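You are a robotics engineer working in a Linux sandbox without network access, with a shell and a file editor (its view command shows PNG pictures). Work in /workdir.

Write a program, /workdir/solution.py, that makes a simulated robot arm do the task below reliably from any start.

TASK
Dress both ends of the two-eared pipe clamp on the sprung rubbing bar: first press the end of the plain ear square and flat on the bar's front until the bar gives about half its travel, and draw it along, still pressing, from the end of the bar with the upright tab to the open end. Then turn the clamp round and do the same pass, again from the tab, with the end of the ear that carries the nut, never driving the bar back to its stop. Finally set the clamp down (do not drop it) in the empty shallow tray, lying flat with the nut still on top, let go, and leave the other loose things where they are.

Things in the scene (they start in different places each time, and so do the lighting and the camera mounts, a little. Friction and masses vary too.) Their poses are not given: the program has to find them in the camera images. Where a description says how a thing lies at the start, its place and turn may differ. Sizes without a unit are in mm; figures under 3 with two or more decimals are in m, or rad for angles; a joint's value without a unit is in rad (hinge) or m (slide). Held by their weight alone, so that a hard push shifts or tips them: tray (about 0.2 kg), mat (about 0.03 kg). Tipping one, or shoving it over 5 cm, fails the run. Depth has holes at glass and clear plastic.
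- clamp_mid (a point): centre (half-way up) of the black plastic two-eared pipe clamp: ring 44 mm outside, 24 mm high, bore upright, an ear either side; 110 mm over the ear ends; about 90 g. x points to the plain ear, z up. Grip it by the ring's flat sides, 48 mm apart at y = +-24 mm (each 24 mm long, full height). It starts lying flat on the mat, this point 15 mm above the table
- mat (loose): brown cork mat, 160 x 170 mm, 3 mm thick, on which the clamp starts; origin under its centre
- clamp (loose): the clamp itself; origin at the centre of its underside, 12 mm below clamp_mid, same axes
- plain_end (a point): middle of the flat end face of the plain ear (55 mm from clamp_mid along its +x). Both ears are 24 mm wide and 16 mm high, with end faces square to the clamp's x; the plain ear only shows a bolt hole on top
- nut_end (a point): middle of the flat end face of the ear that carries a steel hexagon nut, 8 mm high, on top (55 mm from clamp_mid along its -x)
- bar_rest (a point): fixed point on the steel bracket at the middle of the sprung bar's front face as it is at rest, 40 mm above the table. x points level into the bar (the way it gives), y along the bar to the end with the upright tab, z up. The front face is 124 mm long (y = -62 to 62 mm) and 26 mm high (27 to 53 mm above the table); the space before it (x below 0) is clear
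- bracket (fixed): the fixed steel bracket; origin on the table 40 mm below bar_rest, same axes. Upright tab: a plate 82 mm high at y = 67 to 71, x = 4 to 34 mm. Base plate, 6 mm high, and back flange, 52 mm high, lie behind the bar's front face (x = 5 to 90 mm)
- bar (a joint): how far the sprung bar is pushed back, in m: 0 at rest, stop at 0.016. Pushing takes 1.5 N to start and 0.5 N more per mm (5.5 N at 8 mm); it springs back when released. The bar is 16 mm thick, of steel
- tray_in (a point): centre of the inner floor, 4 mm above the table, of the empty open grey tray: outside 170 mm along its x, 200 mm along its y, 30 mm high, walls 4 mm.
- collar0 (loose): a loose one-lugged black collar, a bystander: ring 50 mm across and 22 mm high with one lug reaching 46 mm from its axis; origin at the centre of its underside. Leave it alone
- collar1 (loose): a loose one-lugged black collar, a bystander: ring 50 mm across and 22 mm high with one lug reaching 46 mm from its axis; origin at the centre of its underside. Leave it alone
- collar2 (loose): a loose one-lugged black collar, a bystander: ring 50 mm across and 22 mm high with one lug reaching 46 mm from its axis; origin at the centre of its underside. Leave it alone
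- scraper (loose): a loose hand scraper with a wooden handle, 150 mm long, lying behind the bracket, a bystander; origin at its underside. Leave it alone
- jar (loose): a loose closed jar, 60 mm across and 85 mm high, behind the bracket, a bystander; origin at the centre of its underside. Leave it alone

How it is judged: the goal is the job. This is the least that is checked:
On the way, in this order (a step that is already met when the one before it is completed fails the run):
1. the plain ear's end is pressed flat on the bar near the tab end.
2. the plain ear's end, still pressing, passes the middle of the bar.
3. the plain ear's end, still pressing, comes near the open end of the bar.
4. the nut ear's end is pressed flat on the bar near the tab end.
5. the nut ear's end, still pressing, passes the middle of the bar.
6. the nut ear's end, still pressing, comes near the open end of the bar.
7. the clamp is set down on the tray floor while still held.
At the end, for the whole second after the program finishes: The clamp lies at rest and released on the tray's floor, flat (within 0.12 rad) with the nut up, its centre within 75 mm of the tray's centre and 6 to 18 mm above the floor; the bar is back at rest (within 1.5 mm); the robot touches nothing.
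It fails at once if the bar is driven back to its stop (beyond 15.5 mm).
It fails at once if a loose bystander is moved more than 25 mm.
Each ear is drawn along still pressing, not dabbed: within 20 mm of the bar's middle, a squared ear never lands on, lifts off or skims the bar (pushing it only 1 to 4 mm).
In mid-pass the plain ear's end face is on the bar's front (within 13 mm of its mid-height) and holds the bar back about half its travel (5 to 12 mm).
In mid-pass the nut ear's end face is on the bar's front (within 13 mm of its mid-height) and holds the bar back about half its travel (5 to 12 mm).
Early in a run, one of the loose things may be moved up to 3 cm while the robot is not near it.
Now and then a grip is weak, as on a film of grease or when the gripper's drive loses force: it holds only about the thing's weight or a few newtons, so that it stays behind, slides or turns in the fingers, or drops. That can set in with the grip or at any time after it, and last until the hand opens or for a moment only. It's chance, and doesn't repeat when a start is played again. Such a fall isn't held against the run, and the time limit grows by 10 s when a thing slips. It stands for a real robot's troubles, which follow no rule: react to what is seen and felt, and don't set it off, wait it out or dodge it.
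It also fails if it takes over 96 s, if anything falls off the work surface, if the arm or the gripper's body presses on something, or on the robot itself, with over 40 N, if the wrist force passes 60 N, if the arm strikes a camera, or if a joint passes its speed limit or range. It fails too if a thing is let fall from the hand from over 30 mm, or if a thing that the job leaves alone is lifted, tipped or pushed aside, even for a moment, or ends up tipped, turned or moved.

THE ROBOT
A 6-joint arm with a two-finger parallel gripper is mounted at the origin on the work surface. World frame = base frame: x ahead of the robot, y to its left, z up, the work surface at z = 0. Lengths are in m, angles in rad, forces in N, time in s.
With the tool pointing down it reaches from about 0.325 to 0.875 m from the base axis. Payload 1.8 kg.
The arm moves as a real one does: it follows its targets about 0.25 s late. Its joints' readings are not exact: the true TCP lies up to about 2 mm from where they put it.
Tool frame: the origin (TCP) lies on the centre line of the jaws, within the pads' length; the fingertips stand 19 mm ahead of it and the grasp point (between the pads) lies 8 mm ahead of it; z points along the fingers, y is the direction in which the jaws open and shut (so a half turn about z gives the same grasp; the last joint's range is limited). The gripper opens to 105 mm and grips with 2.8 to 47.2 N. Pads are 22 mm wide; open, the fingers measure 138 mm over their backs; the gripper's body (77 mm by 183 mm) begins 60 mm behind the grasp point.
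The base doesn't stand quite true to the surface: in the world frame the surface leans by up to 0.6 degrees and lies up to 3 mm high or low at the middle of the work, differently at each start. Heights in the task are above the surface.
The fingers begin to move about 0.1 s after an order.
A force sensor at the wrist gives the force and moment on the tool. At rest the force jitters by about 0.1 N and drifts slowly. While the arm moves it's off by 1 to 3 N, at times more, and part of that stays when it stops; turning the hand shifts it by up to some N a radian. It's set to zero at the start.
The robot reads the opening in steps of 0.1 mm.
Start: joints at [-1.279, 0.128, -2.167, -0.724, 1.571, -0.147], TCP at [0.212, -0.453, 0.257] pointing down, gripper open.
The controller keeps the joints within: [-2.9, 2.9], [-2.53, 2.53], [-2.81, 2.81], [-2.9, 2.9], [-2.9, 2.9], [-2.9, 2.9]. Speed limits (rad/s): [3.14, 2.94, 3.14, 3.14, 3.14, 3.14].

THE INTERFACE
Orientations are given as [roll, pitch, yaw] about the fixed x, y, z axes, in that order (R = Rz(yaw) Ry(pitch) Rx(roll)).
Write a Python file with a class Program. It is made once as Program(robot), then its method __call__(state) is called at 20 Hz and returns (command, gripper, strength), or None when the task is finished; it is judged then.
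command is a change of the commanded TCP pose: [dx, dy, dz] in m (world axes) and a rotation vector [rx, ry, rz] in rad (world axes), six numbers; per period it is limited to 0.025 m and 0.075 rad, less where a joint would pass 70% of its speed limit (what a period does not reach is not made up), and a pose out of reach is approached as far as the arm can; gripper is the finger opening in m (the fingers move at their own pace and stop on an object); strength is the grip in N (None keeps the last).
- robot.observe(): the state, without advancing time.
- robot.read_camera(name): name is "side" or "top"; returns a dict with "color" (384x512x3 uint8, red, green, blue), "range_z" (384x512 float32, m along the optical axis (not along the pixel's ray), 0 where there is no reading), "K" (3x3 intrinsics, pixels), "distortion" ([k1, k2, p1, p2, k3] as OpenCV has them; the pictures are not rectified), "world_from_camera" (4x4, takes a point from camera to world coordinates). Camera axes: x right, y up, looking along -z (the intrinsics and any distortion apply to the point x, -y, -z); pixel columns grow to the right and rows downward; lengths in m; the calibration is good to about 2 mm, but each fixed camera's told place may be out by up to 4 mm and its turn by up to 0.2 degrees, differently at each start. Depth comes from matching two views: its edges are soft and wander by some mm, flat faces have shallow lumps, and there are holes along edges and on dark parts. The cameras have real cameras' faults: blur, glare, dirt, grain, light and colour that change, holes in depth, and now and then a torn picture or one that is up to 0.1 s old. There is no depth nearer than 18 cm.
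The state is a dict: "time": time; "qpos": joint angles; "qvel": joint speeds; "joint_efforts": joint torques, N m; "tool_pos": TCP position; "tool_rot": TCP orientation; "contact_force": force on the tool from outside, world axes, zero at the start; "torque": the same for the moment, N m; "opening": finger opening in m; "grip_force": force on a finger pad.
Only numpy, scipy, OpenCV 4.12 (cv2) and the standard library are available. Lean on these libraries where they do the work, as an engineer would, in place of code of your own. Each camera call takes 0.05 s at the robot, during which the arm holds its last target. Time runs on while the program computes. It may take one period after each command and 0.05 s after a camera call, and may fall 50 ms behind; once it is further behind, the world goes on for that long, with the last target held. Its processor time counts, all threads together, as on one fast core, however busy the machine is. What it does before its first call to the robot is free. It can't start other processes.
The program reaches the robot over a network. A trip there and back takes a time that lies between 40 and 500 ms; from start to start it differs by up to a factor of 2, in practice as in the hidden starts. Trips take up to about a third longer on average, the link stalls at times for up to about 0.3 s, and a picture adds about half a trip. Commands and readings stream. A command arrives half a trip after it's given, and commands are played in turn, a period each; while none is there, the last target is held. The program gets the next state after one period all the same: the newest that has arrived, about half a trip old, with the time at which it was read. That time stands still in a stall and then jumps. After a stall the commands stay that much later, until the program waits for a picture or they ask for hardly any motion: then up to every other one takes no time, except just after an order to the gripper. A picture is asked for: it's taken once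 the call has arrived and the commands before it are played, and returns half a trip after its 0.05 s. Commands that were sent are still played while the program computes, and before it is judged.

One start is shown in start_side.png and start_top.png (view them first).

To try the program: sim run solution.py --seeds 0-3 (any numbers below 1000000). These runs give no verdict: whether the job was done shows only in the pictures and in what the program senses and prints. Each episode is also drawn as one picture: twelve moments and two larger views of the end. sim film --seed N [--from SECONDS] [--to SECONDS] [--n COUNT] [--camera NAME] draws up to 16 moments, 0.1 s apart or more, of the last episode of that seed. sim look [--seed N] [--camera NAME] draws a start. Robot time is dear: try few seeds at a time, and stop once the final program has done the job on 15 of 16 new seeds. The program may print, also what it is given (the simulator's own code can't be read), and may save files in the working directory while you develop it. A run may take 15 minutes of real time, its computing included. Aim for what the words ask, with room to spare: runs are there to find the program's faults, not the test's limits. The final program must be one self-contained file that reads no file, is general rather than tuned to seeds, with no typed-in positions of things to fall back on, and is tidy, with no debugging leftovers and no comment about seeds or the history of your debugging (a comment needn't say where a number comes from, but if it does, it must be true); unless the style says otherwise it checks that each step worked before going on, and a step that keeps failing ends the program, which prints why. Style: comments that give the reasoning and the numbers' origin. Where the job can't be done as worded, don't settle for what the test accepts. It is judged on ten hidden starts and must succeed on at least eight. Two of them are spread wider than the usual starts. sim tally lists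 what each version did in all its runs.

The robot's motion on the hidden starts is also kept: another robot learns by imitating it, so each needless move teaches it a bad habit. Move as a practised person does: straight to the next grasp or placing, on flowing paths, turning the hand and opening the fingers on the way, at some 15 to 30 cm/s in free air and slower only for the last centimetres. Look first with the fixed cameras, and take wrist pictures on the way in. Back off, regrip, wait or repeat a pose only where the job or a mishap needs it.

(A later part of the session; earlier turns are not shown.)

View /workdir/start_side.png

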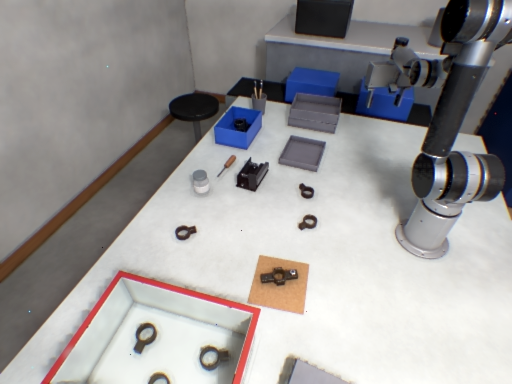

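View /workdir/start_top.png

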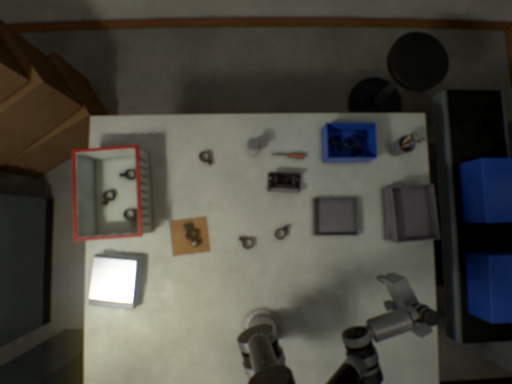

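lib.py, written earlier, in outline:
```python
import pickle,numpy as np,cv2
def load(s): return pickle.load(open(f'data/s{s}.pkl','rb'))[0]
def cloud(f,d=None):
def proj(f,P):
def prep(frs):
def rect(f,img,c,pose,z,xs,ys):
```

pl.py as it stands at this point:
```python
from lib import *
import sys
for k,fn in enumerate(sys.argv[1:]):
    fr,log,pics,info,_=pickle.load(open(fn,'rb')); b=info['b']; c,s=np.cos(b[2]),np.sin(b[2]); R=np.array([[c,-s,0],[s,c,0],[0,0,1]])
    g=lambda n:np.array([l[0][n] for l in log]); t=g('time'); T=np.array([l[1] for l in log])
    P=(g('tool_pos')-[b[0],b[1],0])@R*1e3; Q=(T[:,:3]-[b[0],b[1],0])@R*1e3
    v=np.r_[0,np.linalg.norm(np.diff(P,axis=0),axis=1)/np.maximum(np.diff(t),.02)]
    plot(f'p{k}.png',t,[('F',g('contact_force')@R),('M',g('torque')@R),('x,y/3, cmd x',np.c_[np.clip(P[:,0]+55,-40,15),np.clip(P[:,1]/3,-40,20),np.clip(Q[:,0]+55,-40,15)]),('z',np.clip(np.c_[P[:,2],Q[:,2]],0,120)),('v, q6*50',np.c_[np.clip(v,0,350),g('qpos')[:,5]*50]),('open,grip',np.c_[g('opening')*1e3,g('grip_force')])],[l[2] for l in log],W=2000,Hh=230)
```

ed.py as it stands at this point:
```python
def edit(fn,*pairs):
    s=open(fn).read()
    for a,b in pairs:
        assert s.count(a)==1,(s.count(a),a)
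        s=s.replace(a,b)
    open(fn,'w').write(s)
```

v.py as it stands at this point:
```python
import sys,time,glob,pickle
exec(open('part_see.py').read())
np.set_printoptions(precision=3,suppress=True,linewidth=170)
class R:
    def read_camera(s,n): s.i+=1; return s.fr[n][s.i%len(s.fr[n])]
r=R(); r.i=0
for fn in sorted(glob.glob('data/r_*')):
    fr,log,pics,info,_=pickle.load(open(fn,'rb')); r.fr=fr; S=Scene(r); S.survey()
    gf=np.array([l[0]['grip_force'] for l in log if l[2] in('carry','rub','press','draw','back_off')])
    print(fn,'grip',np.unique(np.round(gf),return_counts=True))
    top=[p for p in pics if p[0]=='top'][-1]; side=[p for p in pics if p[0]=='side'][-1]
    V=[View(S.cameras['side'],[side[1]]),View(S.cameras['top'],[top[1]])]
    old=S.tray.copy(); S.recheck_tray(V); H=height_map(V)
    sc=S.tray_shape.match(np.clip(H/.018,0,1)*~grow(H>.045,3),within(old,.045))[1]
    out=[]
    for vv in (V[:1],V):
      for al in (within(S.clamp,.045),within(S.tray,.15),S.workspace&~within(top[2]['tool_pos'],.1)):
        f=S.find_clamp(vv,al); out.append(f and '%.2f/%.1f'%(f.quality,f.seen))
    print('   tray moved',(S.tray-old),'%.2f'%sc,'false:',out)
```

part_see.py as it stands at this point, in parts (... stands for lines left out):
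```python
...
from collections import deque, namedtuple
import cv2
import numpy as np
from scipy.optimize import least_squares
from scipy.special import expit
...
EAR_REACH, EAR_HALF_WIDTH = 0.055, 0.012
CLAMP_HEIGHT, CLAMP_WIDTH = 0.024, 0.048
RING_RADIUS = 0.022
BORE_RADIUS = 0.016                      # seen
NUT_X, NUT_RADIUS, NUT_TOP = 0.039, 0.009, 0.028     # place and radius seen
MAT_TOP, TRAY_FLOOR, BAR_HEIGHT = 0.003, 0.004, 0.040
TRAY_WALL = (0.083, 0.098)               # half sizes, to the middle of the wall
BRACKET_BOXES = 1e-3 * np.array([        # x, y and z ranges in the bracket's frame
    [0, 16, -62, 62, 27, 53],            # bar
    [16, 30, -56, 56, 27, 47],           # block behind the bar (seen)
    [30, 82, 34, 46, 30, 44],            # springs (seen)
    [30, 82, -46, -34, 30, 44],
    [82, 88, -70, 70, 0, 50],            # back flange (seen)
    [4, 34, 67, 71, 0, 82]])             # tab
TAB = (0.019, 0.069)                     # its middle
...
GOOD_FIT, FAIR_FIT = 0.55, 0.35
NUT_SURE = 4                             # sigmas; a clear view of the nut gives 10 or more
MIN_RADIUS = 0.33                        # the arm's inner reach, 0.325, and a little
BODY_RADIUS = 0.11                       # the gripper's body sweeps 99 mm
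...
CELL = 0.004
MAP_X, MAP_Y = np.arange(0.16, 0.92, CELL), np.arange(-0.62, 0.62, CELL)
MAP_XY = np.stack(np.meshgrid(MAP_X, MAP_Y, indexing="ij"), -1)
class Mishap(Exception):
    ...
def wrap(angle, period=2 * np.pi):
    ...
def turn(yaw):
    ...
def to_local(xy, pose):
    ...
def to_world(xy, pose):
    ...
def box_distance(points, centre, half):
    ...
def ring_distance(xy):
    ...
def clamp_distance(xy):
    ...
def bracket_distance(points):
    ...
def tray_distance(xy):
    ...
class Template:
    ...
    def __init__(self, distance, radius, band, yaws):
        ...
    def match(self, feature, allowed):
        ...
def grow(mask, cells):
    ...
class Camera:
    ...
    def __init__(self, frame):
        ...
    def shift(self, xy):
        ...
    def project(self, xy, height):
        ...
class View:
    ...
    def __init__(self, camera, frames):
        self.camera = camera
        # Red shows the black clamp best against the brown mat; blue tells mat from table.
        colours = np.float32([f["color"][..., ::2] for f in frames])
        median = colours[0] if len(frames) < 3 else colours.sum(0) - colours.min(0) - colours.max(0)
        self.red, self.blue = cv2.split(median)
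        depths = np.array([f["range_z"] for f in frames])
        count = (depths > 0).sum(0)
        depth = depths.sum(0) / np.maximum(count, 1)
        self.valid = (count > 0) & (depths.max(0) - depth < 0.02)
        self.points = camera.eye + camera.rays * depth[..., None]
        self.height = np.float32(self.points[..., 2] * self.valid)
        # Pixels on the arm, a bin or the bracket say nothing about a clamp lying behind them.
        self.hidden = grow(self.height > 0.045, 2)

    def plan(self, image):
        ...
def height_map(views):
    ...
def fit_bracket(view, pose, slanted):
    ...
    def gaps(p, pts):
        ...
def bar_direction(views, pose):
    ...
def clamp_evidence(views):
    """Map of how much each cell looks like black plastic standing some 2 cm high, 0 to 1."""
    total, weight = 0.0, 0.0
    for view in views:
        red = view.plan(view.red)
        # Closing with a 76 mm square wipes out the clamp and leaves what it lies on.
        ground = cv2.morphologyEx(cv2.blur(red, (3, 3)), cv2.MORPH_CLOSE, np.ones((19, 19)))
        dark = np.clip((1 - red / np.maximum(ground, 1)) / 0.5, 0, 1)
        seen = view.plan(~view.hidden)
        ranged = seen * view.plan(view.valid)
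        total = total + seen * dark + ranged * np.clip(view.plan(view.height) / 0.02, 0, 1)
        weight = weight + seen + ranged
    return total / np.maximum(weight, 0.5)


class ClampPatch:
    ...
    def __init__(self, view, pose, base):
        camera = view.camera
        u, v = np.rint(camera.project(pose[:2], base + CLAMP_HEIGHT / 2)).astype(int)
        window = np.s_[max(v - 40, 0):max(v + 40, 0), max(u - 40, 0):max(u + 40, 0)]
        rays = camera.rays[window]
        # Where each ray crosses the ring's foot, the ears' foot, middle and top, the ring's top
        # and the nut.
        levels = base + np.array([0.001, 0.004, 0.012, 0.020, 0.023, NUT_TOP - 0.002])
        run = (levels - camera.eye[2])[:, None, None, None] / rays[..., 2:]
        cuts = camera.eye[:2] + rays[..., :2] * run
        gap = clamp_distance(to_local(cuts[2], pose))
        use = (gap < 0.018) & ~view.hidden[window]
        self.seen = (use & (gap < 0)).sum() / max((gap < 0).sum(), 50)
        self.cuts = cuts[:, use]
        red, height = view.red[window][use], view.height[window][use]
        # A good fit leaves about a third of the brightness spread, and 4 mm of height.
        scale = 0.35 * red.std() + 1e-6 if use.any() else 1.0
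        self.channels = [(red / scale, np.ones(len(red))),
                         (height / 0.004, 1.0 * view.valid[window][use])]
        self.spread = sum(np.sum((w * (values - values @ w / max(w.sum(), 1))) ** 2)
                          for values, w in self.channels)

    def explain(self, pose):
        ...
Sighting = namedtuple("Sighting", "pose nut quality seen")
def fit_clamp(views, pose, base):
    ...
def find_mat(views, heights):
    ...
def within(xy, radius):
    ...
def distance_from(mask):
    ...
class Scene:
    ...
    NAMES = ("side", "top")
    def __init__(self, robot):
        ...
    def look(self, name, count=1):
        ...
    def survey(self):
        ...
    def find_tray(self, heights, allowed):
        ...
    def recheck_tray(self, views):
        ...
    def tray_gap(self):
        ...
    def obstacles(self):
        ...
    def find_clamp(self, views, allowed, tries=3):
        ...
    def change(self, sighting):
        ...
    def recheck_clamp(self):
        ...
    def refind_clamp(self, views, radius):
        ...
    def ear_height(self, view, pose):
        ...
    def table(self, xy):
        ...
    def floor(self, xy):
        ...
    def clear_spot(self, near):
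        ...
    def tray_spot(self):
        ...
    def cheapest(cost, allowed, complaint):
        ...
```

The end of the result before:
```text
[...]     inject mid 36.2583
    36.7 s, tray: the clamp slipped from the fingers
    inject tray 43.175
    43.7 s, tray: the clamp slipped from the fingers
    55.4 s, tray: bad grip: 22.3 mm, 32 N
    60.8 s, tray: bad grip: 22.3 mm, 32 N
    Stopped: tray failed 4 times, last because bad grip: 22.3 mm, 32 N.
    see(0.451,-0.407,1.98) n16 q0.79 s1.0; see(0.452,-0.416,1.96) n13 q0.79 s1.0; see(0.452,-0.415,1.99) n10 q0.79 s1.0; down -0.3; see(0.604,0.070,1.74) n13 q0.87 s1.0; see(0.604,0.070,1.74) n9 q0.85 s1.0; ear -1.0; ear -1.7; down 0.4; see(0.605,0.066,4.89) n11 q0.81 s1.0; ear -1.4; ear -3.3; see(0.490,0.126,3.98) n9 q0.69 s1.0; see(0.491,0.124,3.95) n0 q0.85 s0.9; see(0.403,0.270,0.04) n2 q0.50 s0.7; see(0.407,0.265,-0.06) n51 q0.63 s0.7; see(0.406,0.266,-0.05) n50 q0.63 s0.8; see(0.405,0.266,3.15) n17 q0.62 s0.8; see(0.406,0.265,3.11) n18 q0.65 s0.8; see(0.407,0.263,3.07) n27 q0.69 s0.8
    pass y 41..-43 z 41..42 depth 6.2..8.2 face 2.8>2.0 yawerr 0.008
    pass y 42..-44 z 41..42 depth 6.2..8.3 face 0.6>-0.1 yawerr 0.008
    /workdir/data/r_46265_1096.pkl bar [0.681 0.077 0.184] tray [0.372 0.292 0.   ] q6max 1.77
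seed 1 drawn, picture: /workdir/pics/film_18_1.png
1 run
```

```bash
cd /workdir; cat > pv.py <<'E'
from lib import *
import sys
fr,log,pics,info,_=pickle.load(open(sys.argv[1],'rb')); t0,t1=float(sys.argv[2]),float(sys.argv[3]); ims=[]; last={}
for n,f,st,who in pics:
    if not t0<st['time']<t1 or st['time']-last.get(n,-9)<.7: continue
    last[n]=st['time']
    c=st['tool_pos'].copy(); c[2]=.03
    if len(sys.argv)>4: c[:2]=float(sys.argv[4]),float(sys.argv[5])
    u,v=proj(f,c)[0].astype(int); r=48 if n=='side' else 36
    im=f['color'][max(v-r,0):v+r,max(u-r,0):u+r,::-1].astype(float); im=cv2.resize((255*(im/im.max())**.6).astype(np.uint8),(384,384),interpolation=cv2.INTER_CUBIC)
    cv2.putText(im,'%s %.1f %s'%(n,st['time'],who),(4,16),0,.5,(0,0,255)); ims.append(im)
ims+=[ims[0]*0]*(-len(ims)%5)
cv2.imwrite('a.png',np.vstack([np.hstack(ims[i:i+5]) for i in range(0,len(ims),5)]))
E
python3 pv.py data/r_49654_1060.pkl 6 35; cp a.png b.png; python3 pv.py data/r_46265_1096.pkl 42 70 .406 .266; python3 pl.py data/r_46265_1096.pkl
```

View /workdir/a.png

View /workdir/b.png

View /workdir/p0.png

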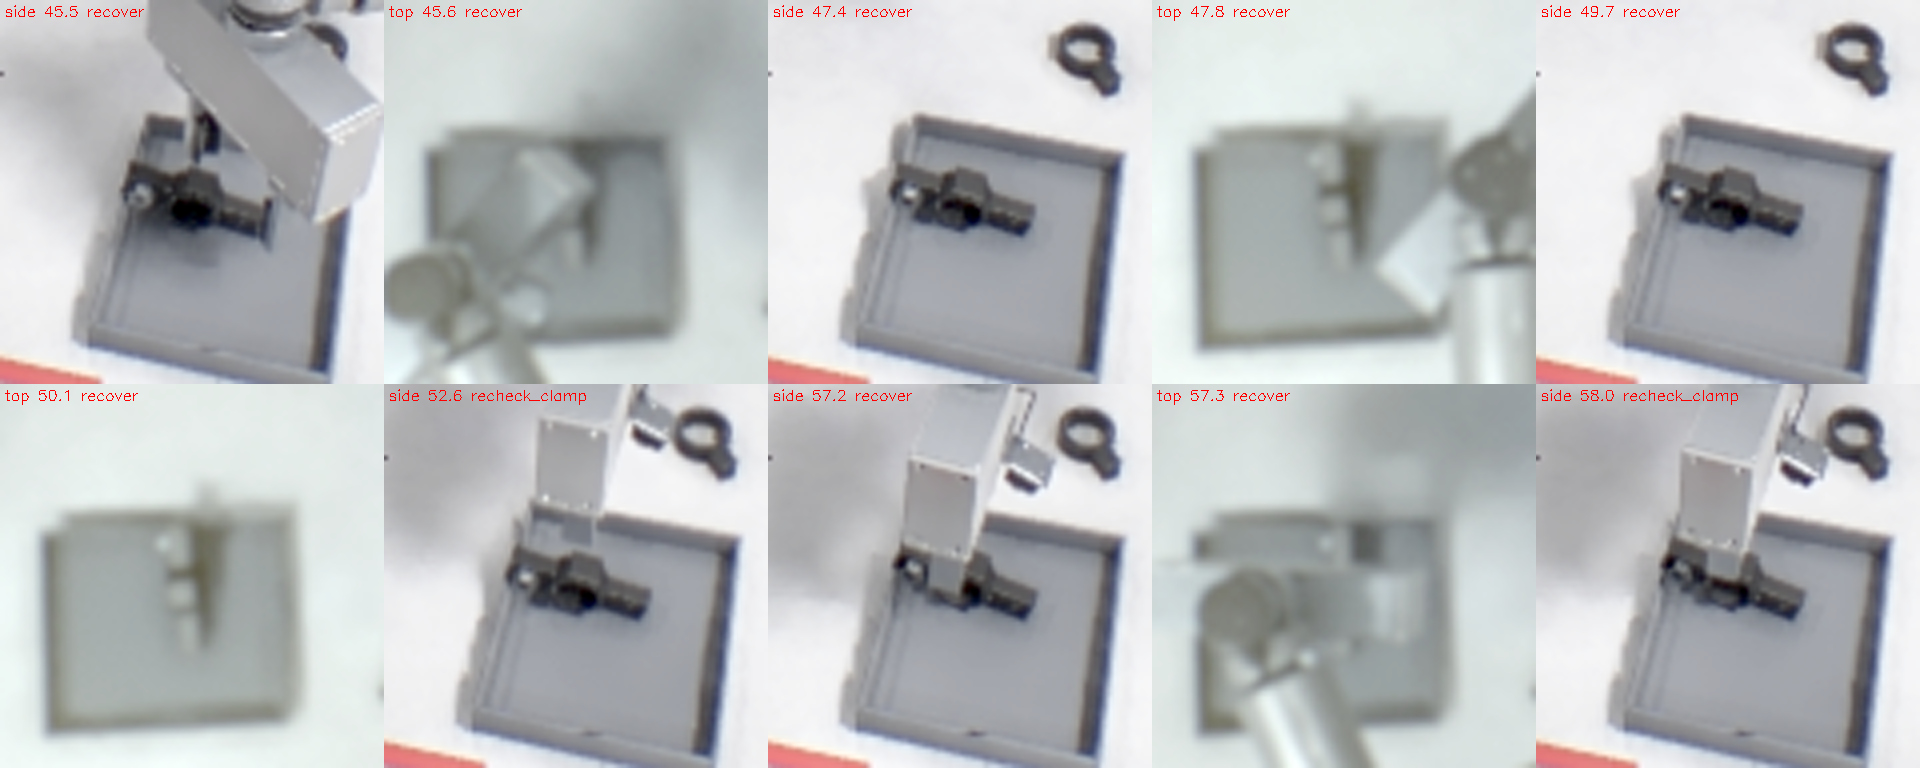

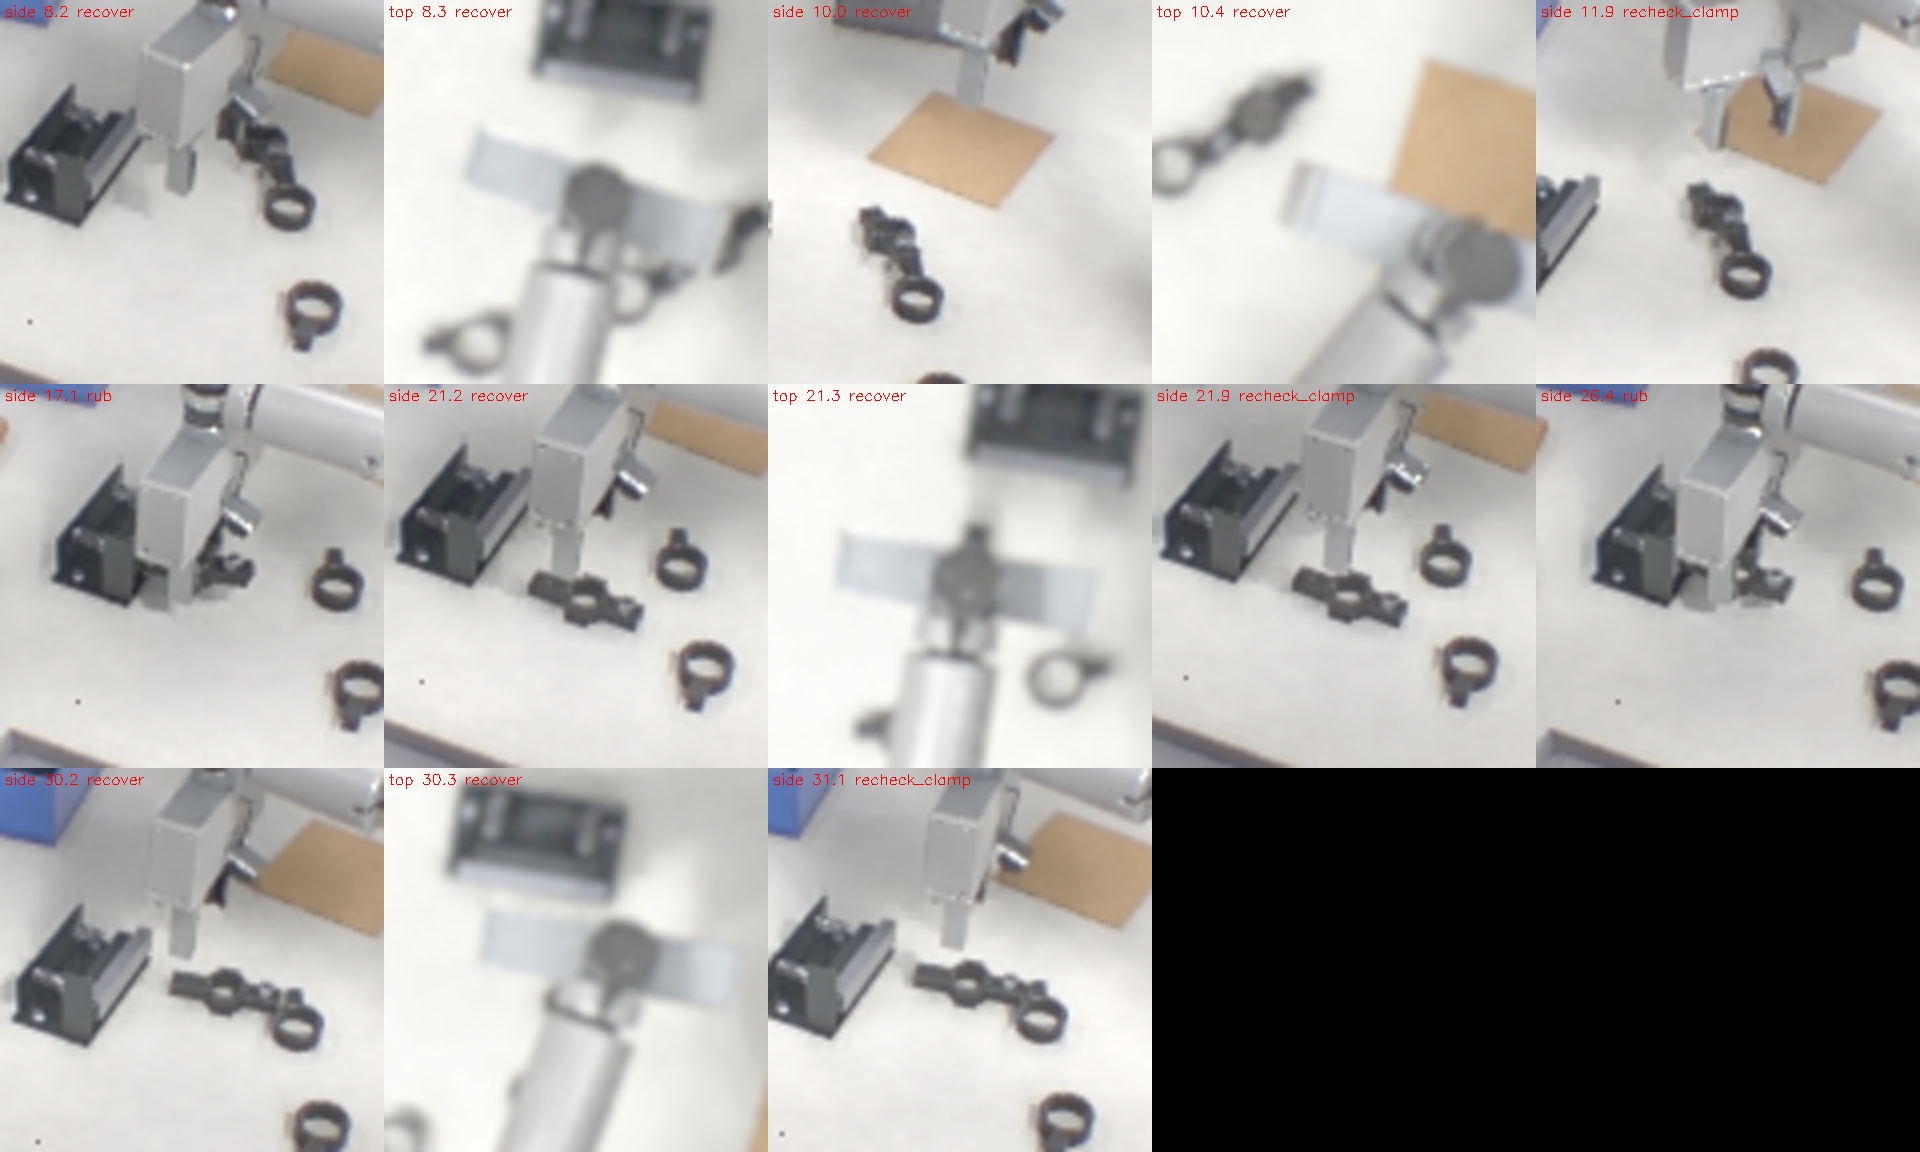

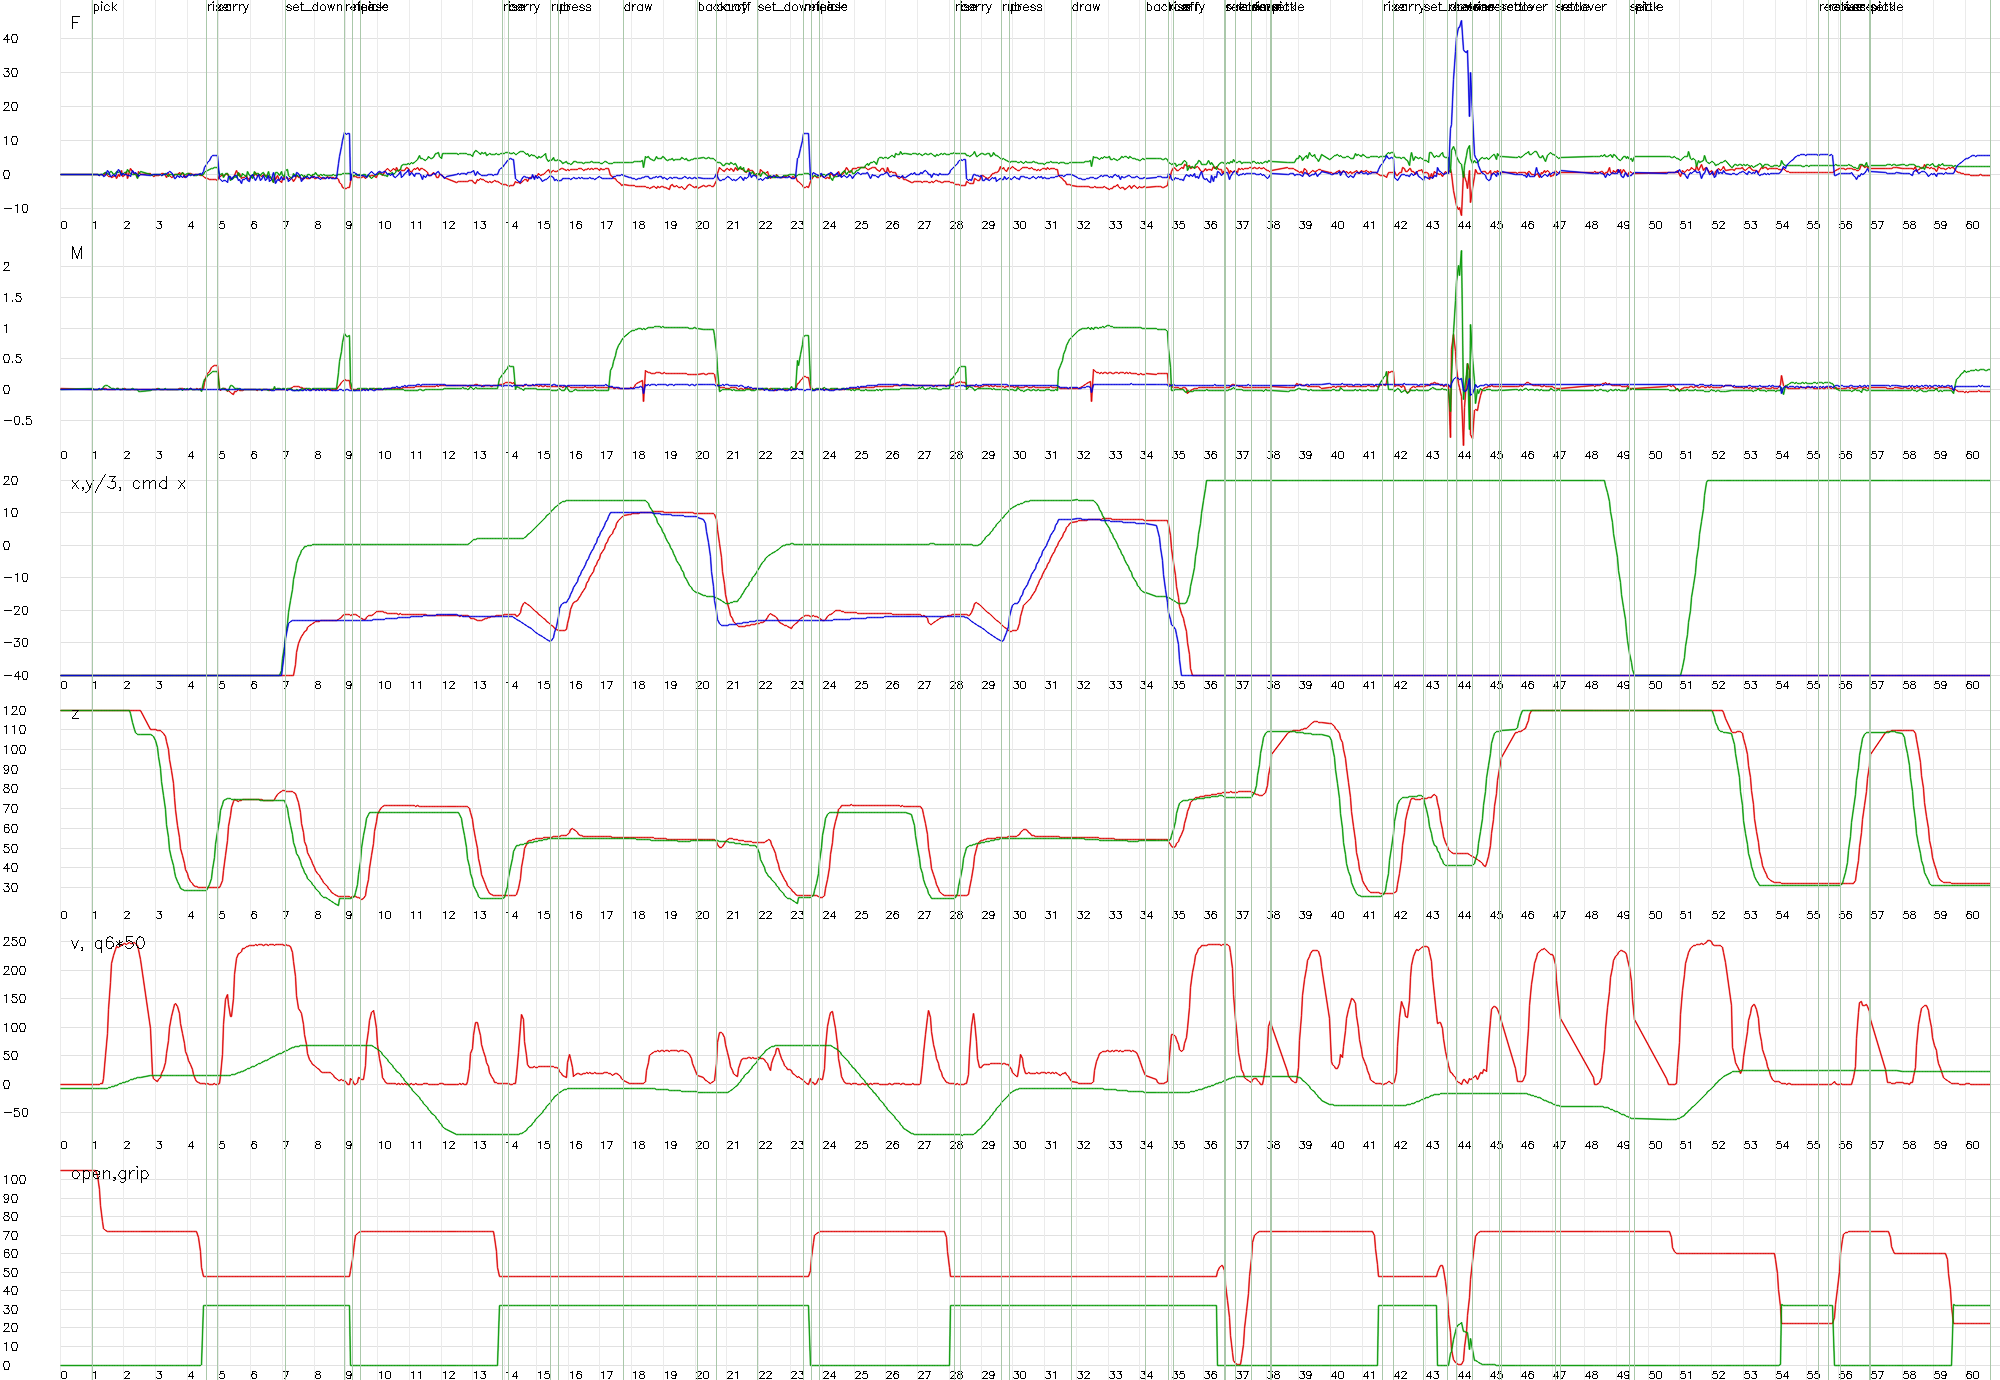

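```bash
cd /workdir; python3 pv.py data/r_46265_1096.pkl 0 9 .451 -.408; cat > v.py <<'E'
import sys,time,glob,pickle
exec(open('part_see.py').read())
np.set_printoptions(precision=1,suppress=True,linewidth=170)
class R:
    def read_camera(s,n): s.i+=1; return s.fr[n][s.i%len(s.fr[n])]
r=R(); r.i=0; ims=[]
for fn in sorted(glob.glob('data/r_*')):
    fr,log,pics,info,_=pickle.load(open(fn,'rb')); r.fr=fr; S=Scene(r); S.survey(); cam=S.cameras['side']; out=[]
    for f in fr['side']+[pics[0][1]]:
        v=View(cam,[f]); s=S.find_clamp([v],within(S.clamp,.045),1); out.append(S.change(s)*[1e3,1e3,57])
    print(fn,S.clamp*1e3,*out,'%.2f'%s.seen)
    if '46265' in fn:
      for f in (fr['side'][0],pics[0][1]):
        v=View(cam,[f]); u,w=np.int32(cam.project(S.clamp[:2],.015)); sl=np.s_[w-22:w+22,u-22:u+22]
        z=cv2.applyColorMap(np.uint8(np.clip((v.height+.01)/.07*255,0,255)),cv2.COLORMAP_TURBO); z[~v.valid]=0
        c=f['color'][...,::-1].copy(); c[v.hidden,0]=255
        ims.append(cv2.resize(np.vstack([c[sl],z[sl]]),None,fx=9,fy=9,interpolation=0))
cv2.imwrite('b.png',np.hstack(ims))
E
OMP_NUM_THREADS=1 python3 v.py
```

View /workdir/b.png

```text
data/r_44430_731.pkl [ 425.2 -437.9  -17.1] [ 1.5 -1.9 -0.2] [0.6 0.  1.7] [ 1.5 -1.9 -0.3] [ 1.5 -2.1  0.6] 1.00
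data/r_46014_558.pkl [ 551.2 -245.2 3849.3] [ 0.2 -0.5 -0.3] [ 0.1 -0.3 -0.3] [-0.5 -0.4  1.2] [-0.9 -0.7  0.2] 1.00
data/r_46174_600.pkl [ 316.4  311.  5352.2] [ 0.1 -0.1  0.4] [ 0.  -0.   0.4] [-0.1 -0.1  0.4] [ 0.2 -0.7  0.1] 1.00
data/r_46265_1096.pkl [ 451.2 -408.3 1977.2] [ 1.6 -6.5 -0. ] [ 1.3 -6.5 -0.2] [ 0.1 -4.8  0.1] [ 1.2 -7.1 -0.7] 1.00
data/r_46265_622.pkl [ 451.2 -408.3 1977.2] [ 1.6 -6.5 -0. ] [ 1.3 -6.5 -0.2] [ 0.1 -4.8  0.1] [ 1.2 -4.1 -0.4] 1.00
data/r_46784_718.pkl [ 455.3 -342.5 5781.5] [ 1.1 -2.4 -1.1] [ 0.9 -2.4 -0.1] [ 0.6 -2.6 -0.1] [ 0.5 -2.7 -0.6] 1.00
data/r_46884_482.pkl [ 429.5  338.7 5431.2] [-0.1 -0.2  0.5] [0.2 0.  0.5] [0.  0.  0.1] [ 0.1 -0.4  0.7] 0.99
data/r_48776_617.pkl [ 412.6  249.6 2341.9] [-0.1  0.   0.2] [ 0.  -0.3 -0.7] [-0.1 -0.4  0.4] [-0.1 -0.2 -0.4] 1.00
data/r_49654_1060.pkl [ 384.  -339.6 4062.2] [-0.2 -0.3 -1.2] [ 0.2  0.1 -1. ] [ 0.1 -0.3 -0.7] [-0.  -2.2  0.2] 1.00
data/r_49816_773.pkl [ 472.7  303.2 1494.9] [ 0.2 -0.2 -0.4] [-0.2  0.  -0.9] [-0.1  0.9 -0.9] [ 0.4  0.2 -1. ] 1.00
```

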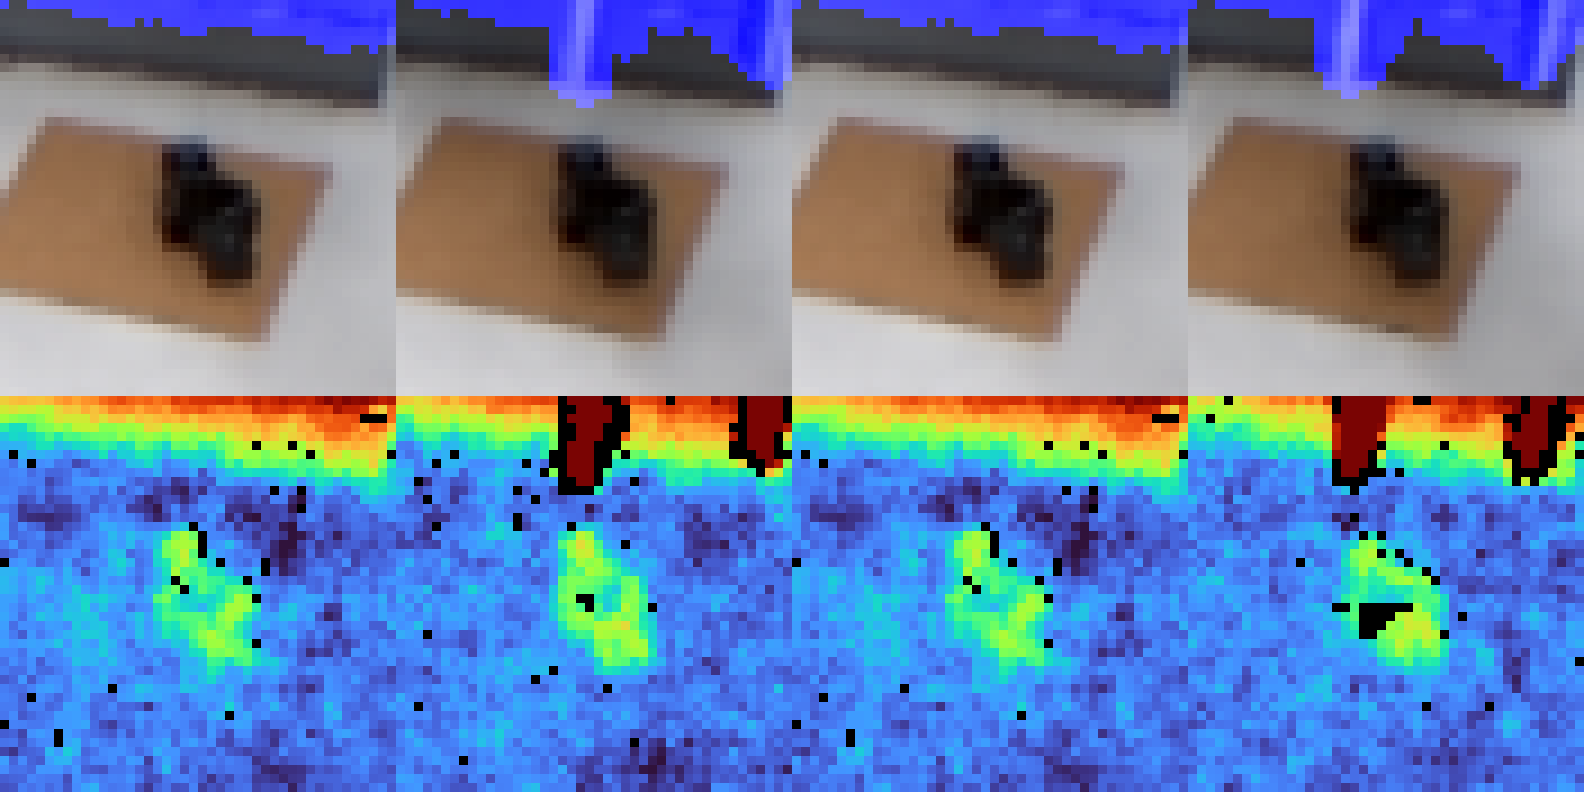

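```bash
cd /workdir; python3 - <<'E'
from ed import edit
edit('part_see.py',
('''        red, height = view.red[window][use], view.height[window][use]
''','''        # Dividing by the ground's brightness removes soft shadows and the edge of the mat.
        ground = np.ones_like(view.red)
        ground[window] = 1
        red, height = (view.red / view.ground)[window][use], view.height[window][use]
'''.replace('''        ground = np.ones_like(view.red)
        ground[window] = 1
''','').replace("(view.red / view.ground)[window][use]","view.shade[window][use]").replace("        # Dividing by the ground's brightness removes soft shadows and the edge of the mat.\n","")),
('''        depths = np.array(''','''        # Closing with a square wider than the clamp leaves what it lies on. Dividing by that
        # removes soft shadows and the edge of the mat.
        ground = cv2.morphologyEx(cv2.blur(self.red, (3, 3)), cv2.MORPH_CLOSE, np.ones((23, 23)))
        self.shade = self.red / np.maximum(ground, 1)
        depths = np.array('''),
('''        red = view.plan(view.red)
        # Closing with a 76 mm square wipes out the clamp and leaves what it lies on.
        ground = cv2.morphologyEx(cv2.blur(red, (3, 3)), cv2.MORPH_CLOSE, np.ones((19, 19)))
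        dark = np.clip((1 - red / np.maximum(ground, 1)) / 0.5, 0, 1)
''','''        dark = np.clip((1 - view.plan(view.shade)) / 0.5, 0, 1)
'''),
("        red, height = view.shade[window][use]","        shade, height = view.shade[window][use]"),
("0.35 * red.std()","0.35 * shade.std()"),("[(red / scale, np.ones(len(red))),","[(shade / scale, np.ones(len(shade))),"),
)
E
cat >> v.py <<'E'
for fn in sorted(glob.glob('data/r_*')):
    fr,log,pics,info,_=pickle.load(open(fn,'rb')); r.fr=fr; S=Scene(r); S.survey(); out=[]
    V=[S.look(n,3) for n in S.NAMES]
    for vv in (V,V[:1],V[1:]): f=S.find_clamp(vv,S.mat); out.append('%.2f n%.0f'%(f.quality,f.nut))
    print(fn,out,'shift',(S.cameras['side'].origin-fr['side'][0]['world_from_camera'][:3,3])*1e3,end=' ')
    top=[p for p in pics if p[0]=='top'][-1]; side=[p for p in pics if p[0]=='side'][-1]
    V=[View(S.cameras['side'],[side[1]]),View(S.cameras['top'],[top[1]])]; S.recheck_tray(V); out=[]
    for al in (within(S.clamp,.045),within(S.tray,.15),S.workspace&~within(top[2]['tool_pos'],.1)):
        f=S.find_clamp(V,al); out.append(f and '%.2f/%.1f'%(f.quality,f.seen))
    print('false',out)
E
OMP_NUM_THREADS=1 python3 v.py
```

```text
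data/r_44430_731.pkl [ 425.1 -437.9  -16.9] [ 1.6 -2.9  2.4] [ 0.7 -1.4  2.2] [ 1.4 -3.   0.4] [ 2.1 -4.1  3.4] 1.00
data/r_46014_558.pkl [ 551.2 -245.2 3849.1] [ 0.6 -0.6 -0.9] [ 0.2 -1.9 -0.9] [-0.5 -0.4  1.2] [-0.9 -0.8  0.8] 1.00
data/r_46174_600.pkl [ 316.3  311.1 5351. ] [ 0.1 -0.1  0.5] [ 0.  -0.1  0.5] [-0.1 -0.1  0.4] [ 0.3 -0.7  0.1] 1.00
data/r_46265_1096.pkl [ 451.2 -408.1 1975. ] [ 1.5 -6.4 -0. ] [ 1.5 -7.  -0.3] [ 0.1 -5.1  0.2] [ 1.1 -7.3 -0.6] 1.00
data/r_46265_622.pkl [ 451.2 -408.1 1975. ] [ 1.5 -6.4 -0. ] [ 1.5 -7.  -0.3] [ 0.1 -5.1  0.2] [ 1.1 -4.4 -0.3] 1.00
data/r_46784_718.pkl [ 455.3 -342.5 5781.4] [ 1.2 -1.8  1.1] [ 0.9 -2.4 -0.1] [ 0.1 -2.1  1.6] [ 0.5 -2.7 -0.6] 1.00
data/r_46884_482.pkl [ 429.4  338.7 5430.9] [-0.1 -0.2  0.4] [0.2 0.1 0.4] [0.  0.  0.1] [ 0.1 -0.4  0.7] 0.99
data/r_48776_617.pkl [ 412.7  249.6 2342.1] [-0.1  0.1  0.1] [ 0.  -0.2 -0.7] [-0.1 -0.1  0.3] [ 0.  -0.2 -0.1] 1.00
data/r_49654_1060.pkl [ 384.  -339.5 4061.6] [-0.3 -1.2 -0.9] [-0.6 -3.1  0.2] [ 0.3 -2.5  0.5] [ 0.1 -1.7  0.1] 1.00
data/r_49816_773.pkl [ 472.9  303.4 1497.4] [ 0.3 -0.1 -0.5] [-0.2  0.  -1. ] [-0.   0.9 -1. ] [ 0.4  0.2 -1.2] 1.00
data/r_44430_731.pkl ['0.70 n31', '0.71 n12', '0.72 n19'] shift [-1.7 -1.9  0. ] false ['0.41/1.0', '0.32/1.0', '0.32/1.0']
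data/r_46014_558.pkl ['0.74 n26', '0.76 n7', '0.73 n18'] shift [-1.2 -1.1  0. ] false ['0.24/1.0', '0.27/1.0', '0.47/1.0']
data/r_46174_600.pkl ['0.83 n76', '0.89 n35', '0.71 n43'] shift [-0.   0.1  0. ] false ['0.14/1.0', '0.23/1.0', '0.23/1.0']
data/r_46265_1096.pkl ['0.81 n21', '0.79 n13', '0.81 n13'] shift [-0.6  2.1  0. ] false ['0.28/1.0', '0.69/0.8', '0.53/1.0']
data/r_46265_622.pkl ['0.81 n21', '0.79 n13', '0.81 n13'] shift [-0.6  2.1  0. ] false ['0.26/1.0', '0.25/1.0', '0.51/1.0']
data/r_46784_718.pkl ['0.72 n56', '0.72 n15', '0.73 n37'] shift [2.6 0.1 0. ] false ['0.24/1.0', '0.30/1.0', '0.22/1.0']
data/r_46884_482.pkl ['0.83 n57', '0.89 n25', '0.74 n34'] shift [ 3. -3.  0.] false ['0.11/1.0', '0.36/1.0', '0.28/1.0']
data/r_48776_617.pkl ['0.72 n53', '0.73 n31', '0.72 n21'] shift [1.3 1.5 0. ] false ['0.20/1.0', '0.28/1.0', '0.28/1.0']
data/r_49654_1060.pkl ['0.76 n44', '0.74 n17', '0.76 n25'] shift [ 0.6 -1.5  0. ] false ['0.13/1.0', '0.27/1.0', '0.28/1.0']
data/r_49816_773.pkl ['0.73 n53', '0.75 n27', '0.71 n22'] shift [-0.7 -2.6  0. ] false ['0.28/1.0', '0.27/1.0', '0.27/1.0']
```

```bash
cd /workdir; cat > v2.py <<'E'
exec(open('v.py').read().split('for fn in')[0])
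np.set_printoptions(precision=0)
for fn in ['data/r_46265_622.pkl','data/r_44430_731.pkl']:
  fr,log,pics,info,_=pickle.load(open(fn,'rb')); r.fr=fr; S=Scene(r); S.survey()
  for v in (S.look('side',3),S.look('side'),S.look('top',3)):
    p=ClampPatch(v,S.clamp,.003); n=p.cuts.shape[1]
    c=np.array([p.explain(S.clamp+(0,d,0))[0]**2 for d in np.arange(-.012,.0081,.002)])
    print(c[:,:n].sum(1),c[:,n:].sum(1),n)
    print('   ',[np.round(S.change(fit_clamp([v],S.clamp+(0,d,0),.003))[1]*1e3,1) for d in (-.008,0,.004)])
E
python3 v2.py
```

```text
[682. 604. 507. 460. 407. 349. 320. 351. 395. 429. 494.] [256. 240. 210. 189. 175. 188. 209. 245. 272. 304. 338.] 243
    [np.float64(-5.2), np.float64(-0.9), np.float64(0.4)]
[684. 607. 509. 461. 409. 349. 321. 352. 395. 429. 494.] [336. 315. 285. 263. 243. 247. 267. 304. 335. 363. 391.] 243
    [np.float64(-5.3), np.float64(-0.9), np.float64(0.1)]
[2102. 1807. 1505. 1211.  973.  810.  766.  855. 1060. 1365. 1708.] [1656. 1428. 1171.  909.  671.  499.  410.  427.  538.  715.  929.] 482
    [np.float64(0.0), np.float64(0.0), np.float64(0.1)]
[1275. 1193. 1072.  915.  780.  669.  615.  637.  693.  806.  922.] [319. 317. 304. 278. 266. 277. 294. 321. 365. 429. 491.] 247
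    [np.float64(-1.3), np.float64(-0.2), np.float64(-0.5)]
[1273. 1191. 1070.  914.  778.  669.  616.  639.  694.  806.  922.] [420. 401. 376. 348. 335. 341. 350. 380. 439. 510. 580.] 247
    [np.float64(-1.4), np.float64(-0.1), np.float64(-0.4)]
[3525. 3249. 2869. 2410. 1950. 1591. 1396. 1455. 1707. 2148. 2624.] [1811. 1535. 1208.  891.  614.  446.  416.  568.  865. 1228. 1592.] 513
    [np.float64(-0.1), np.float64(-0.0), np.float64(-0.1)]
```

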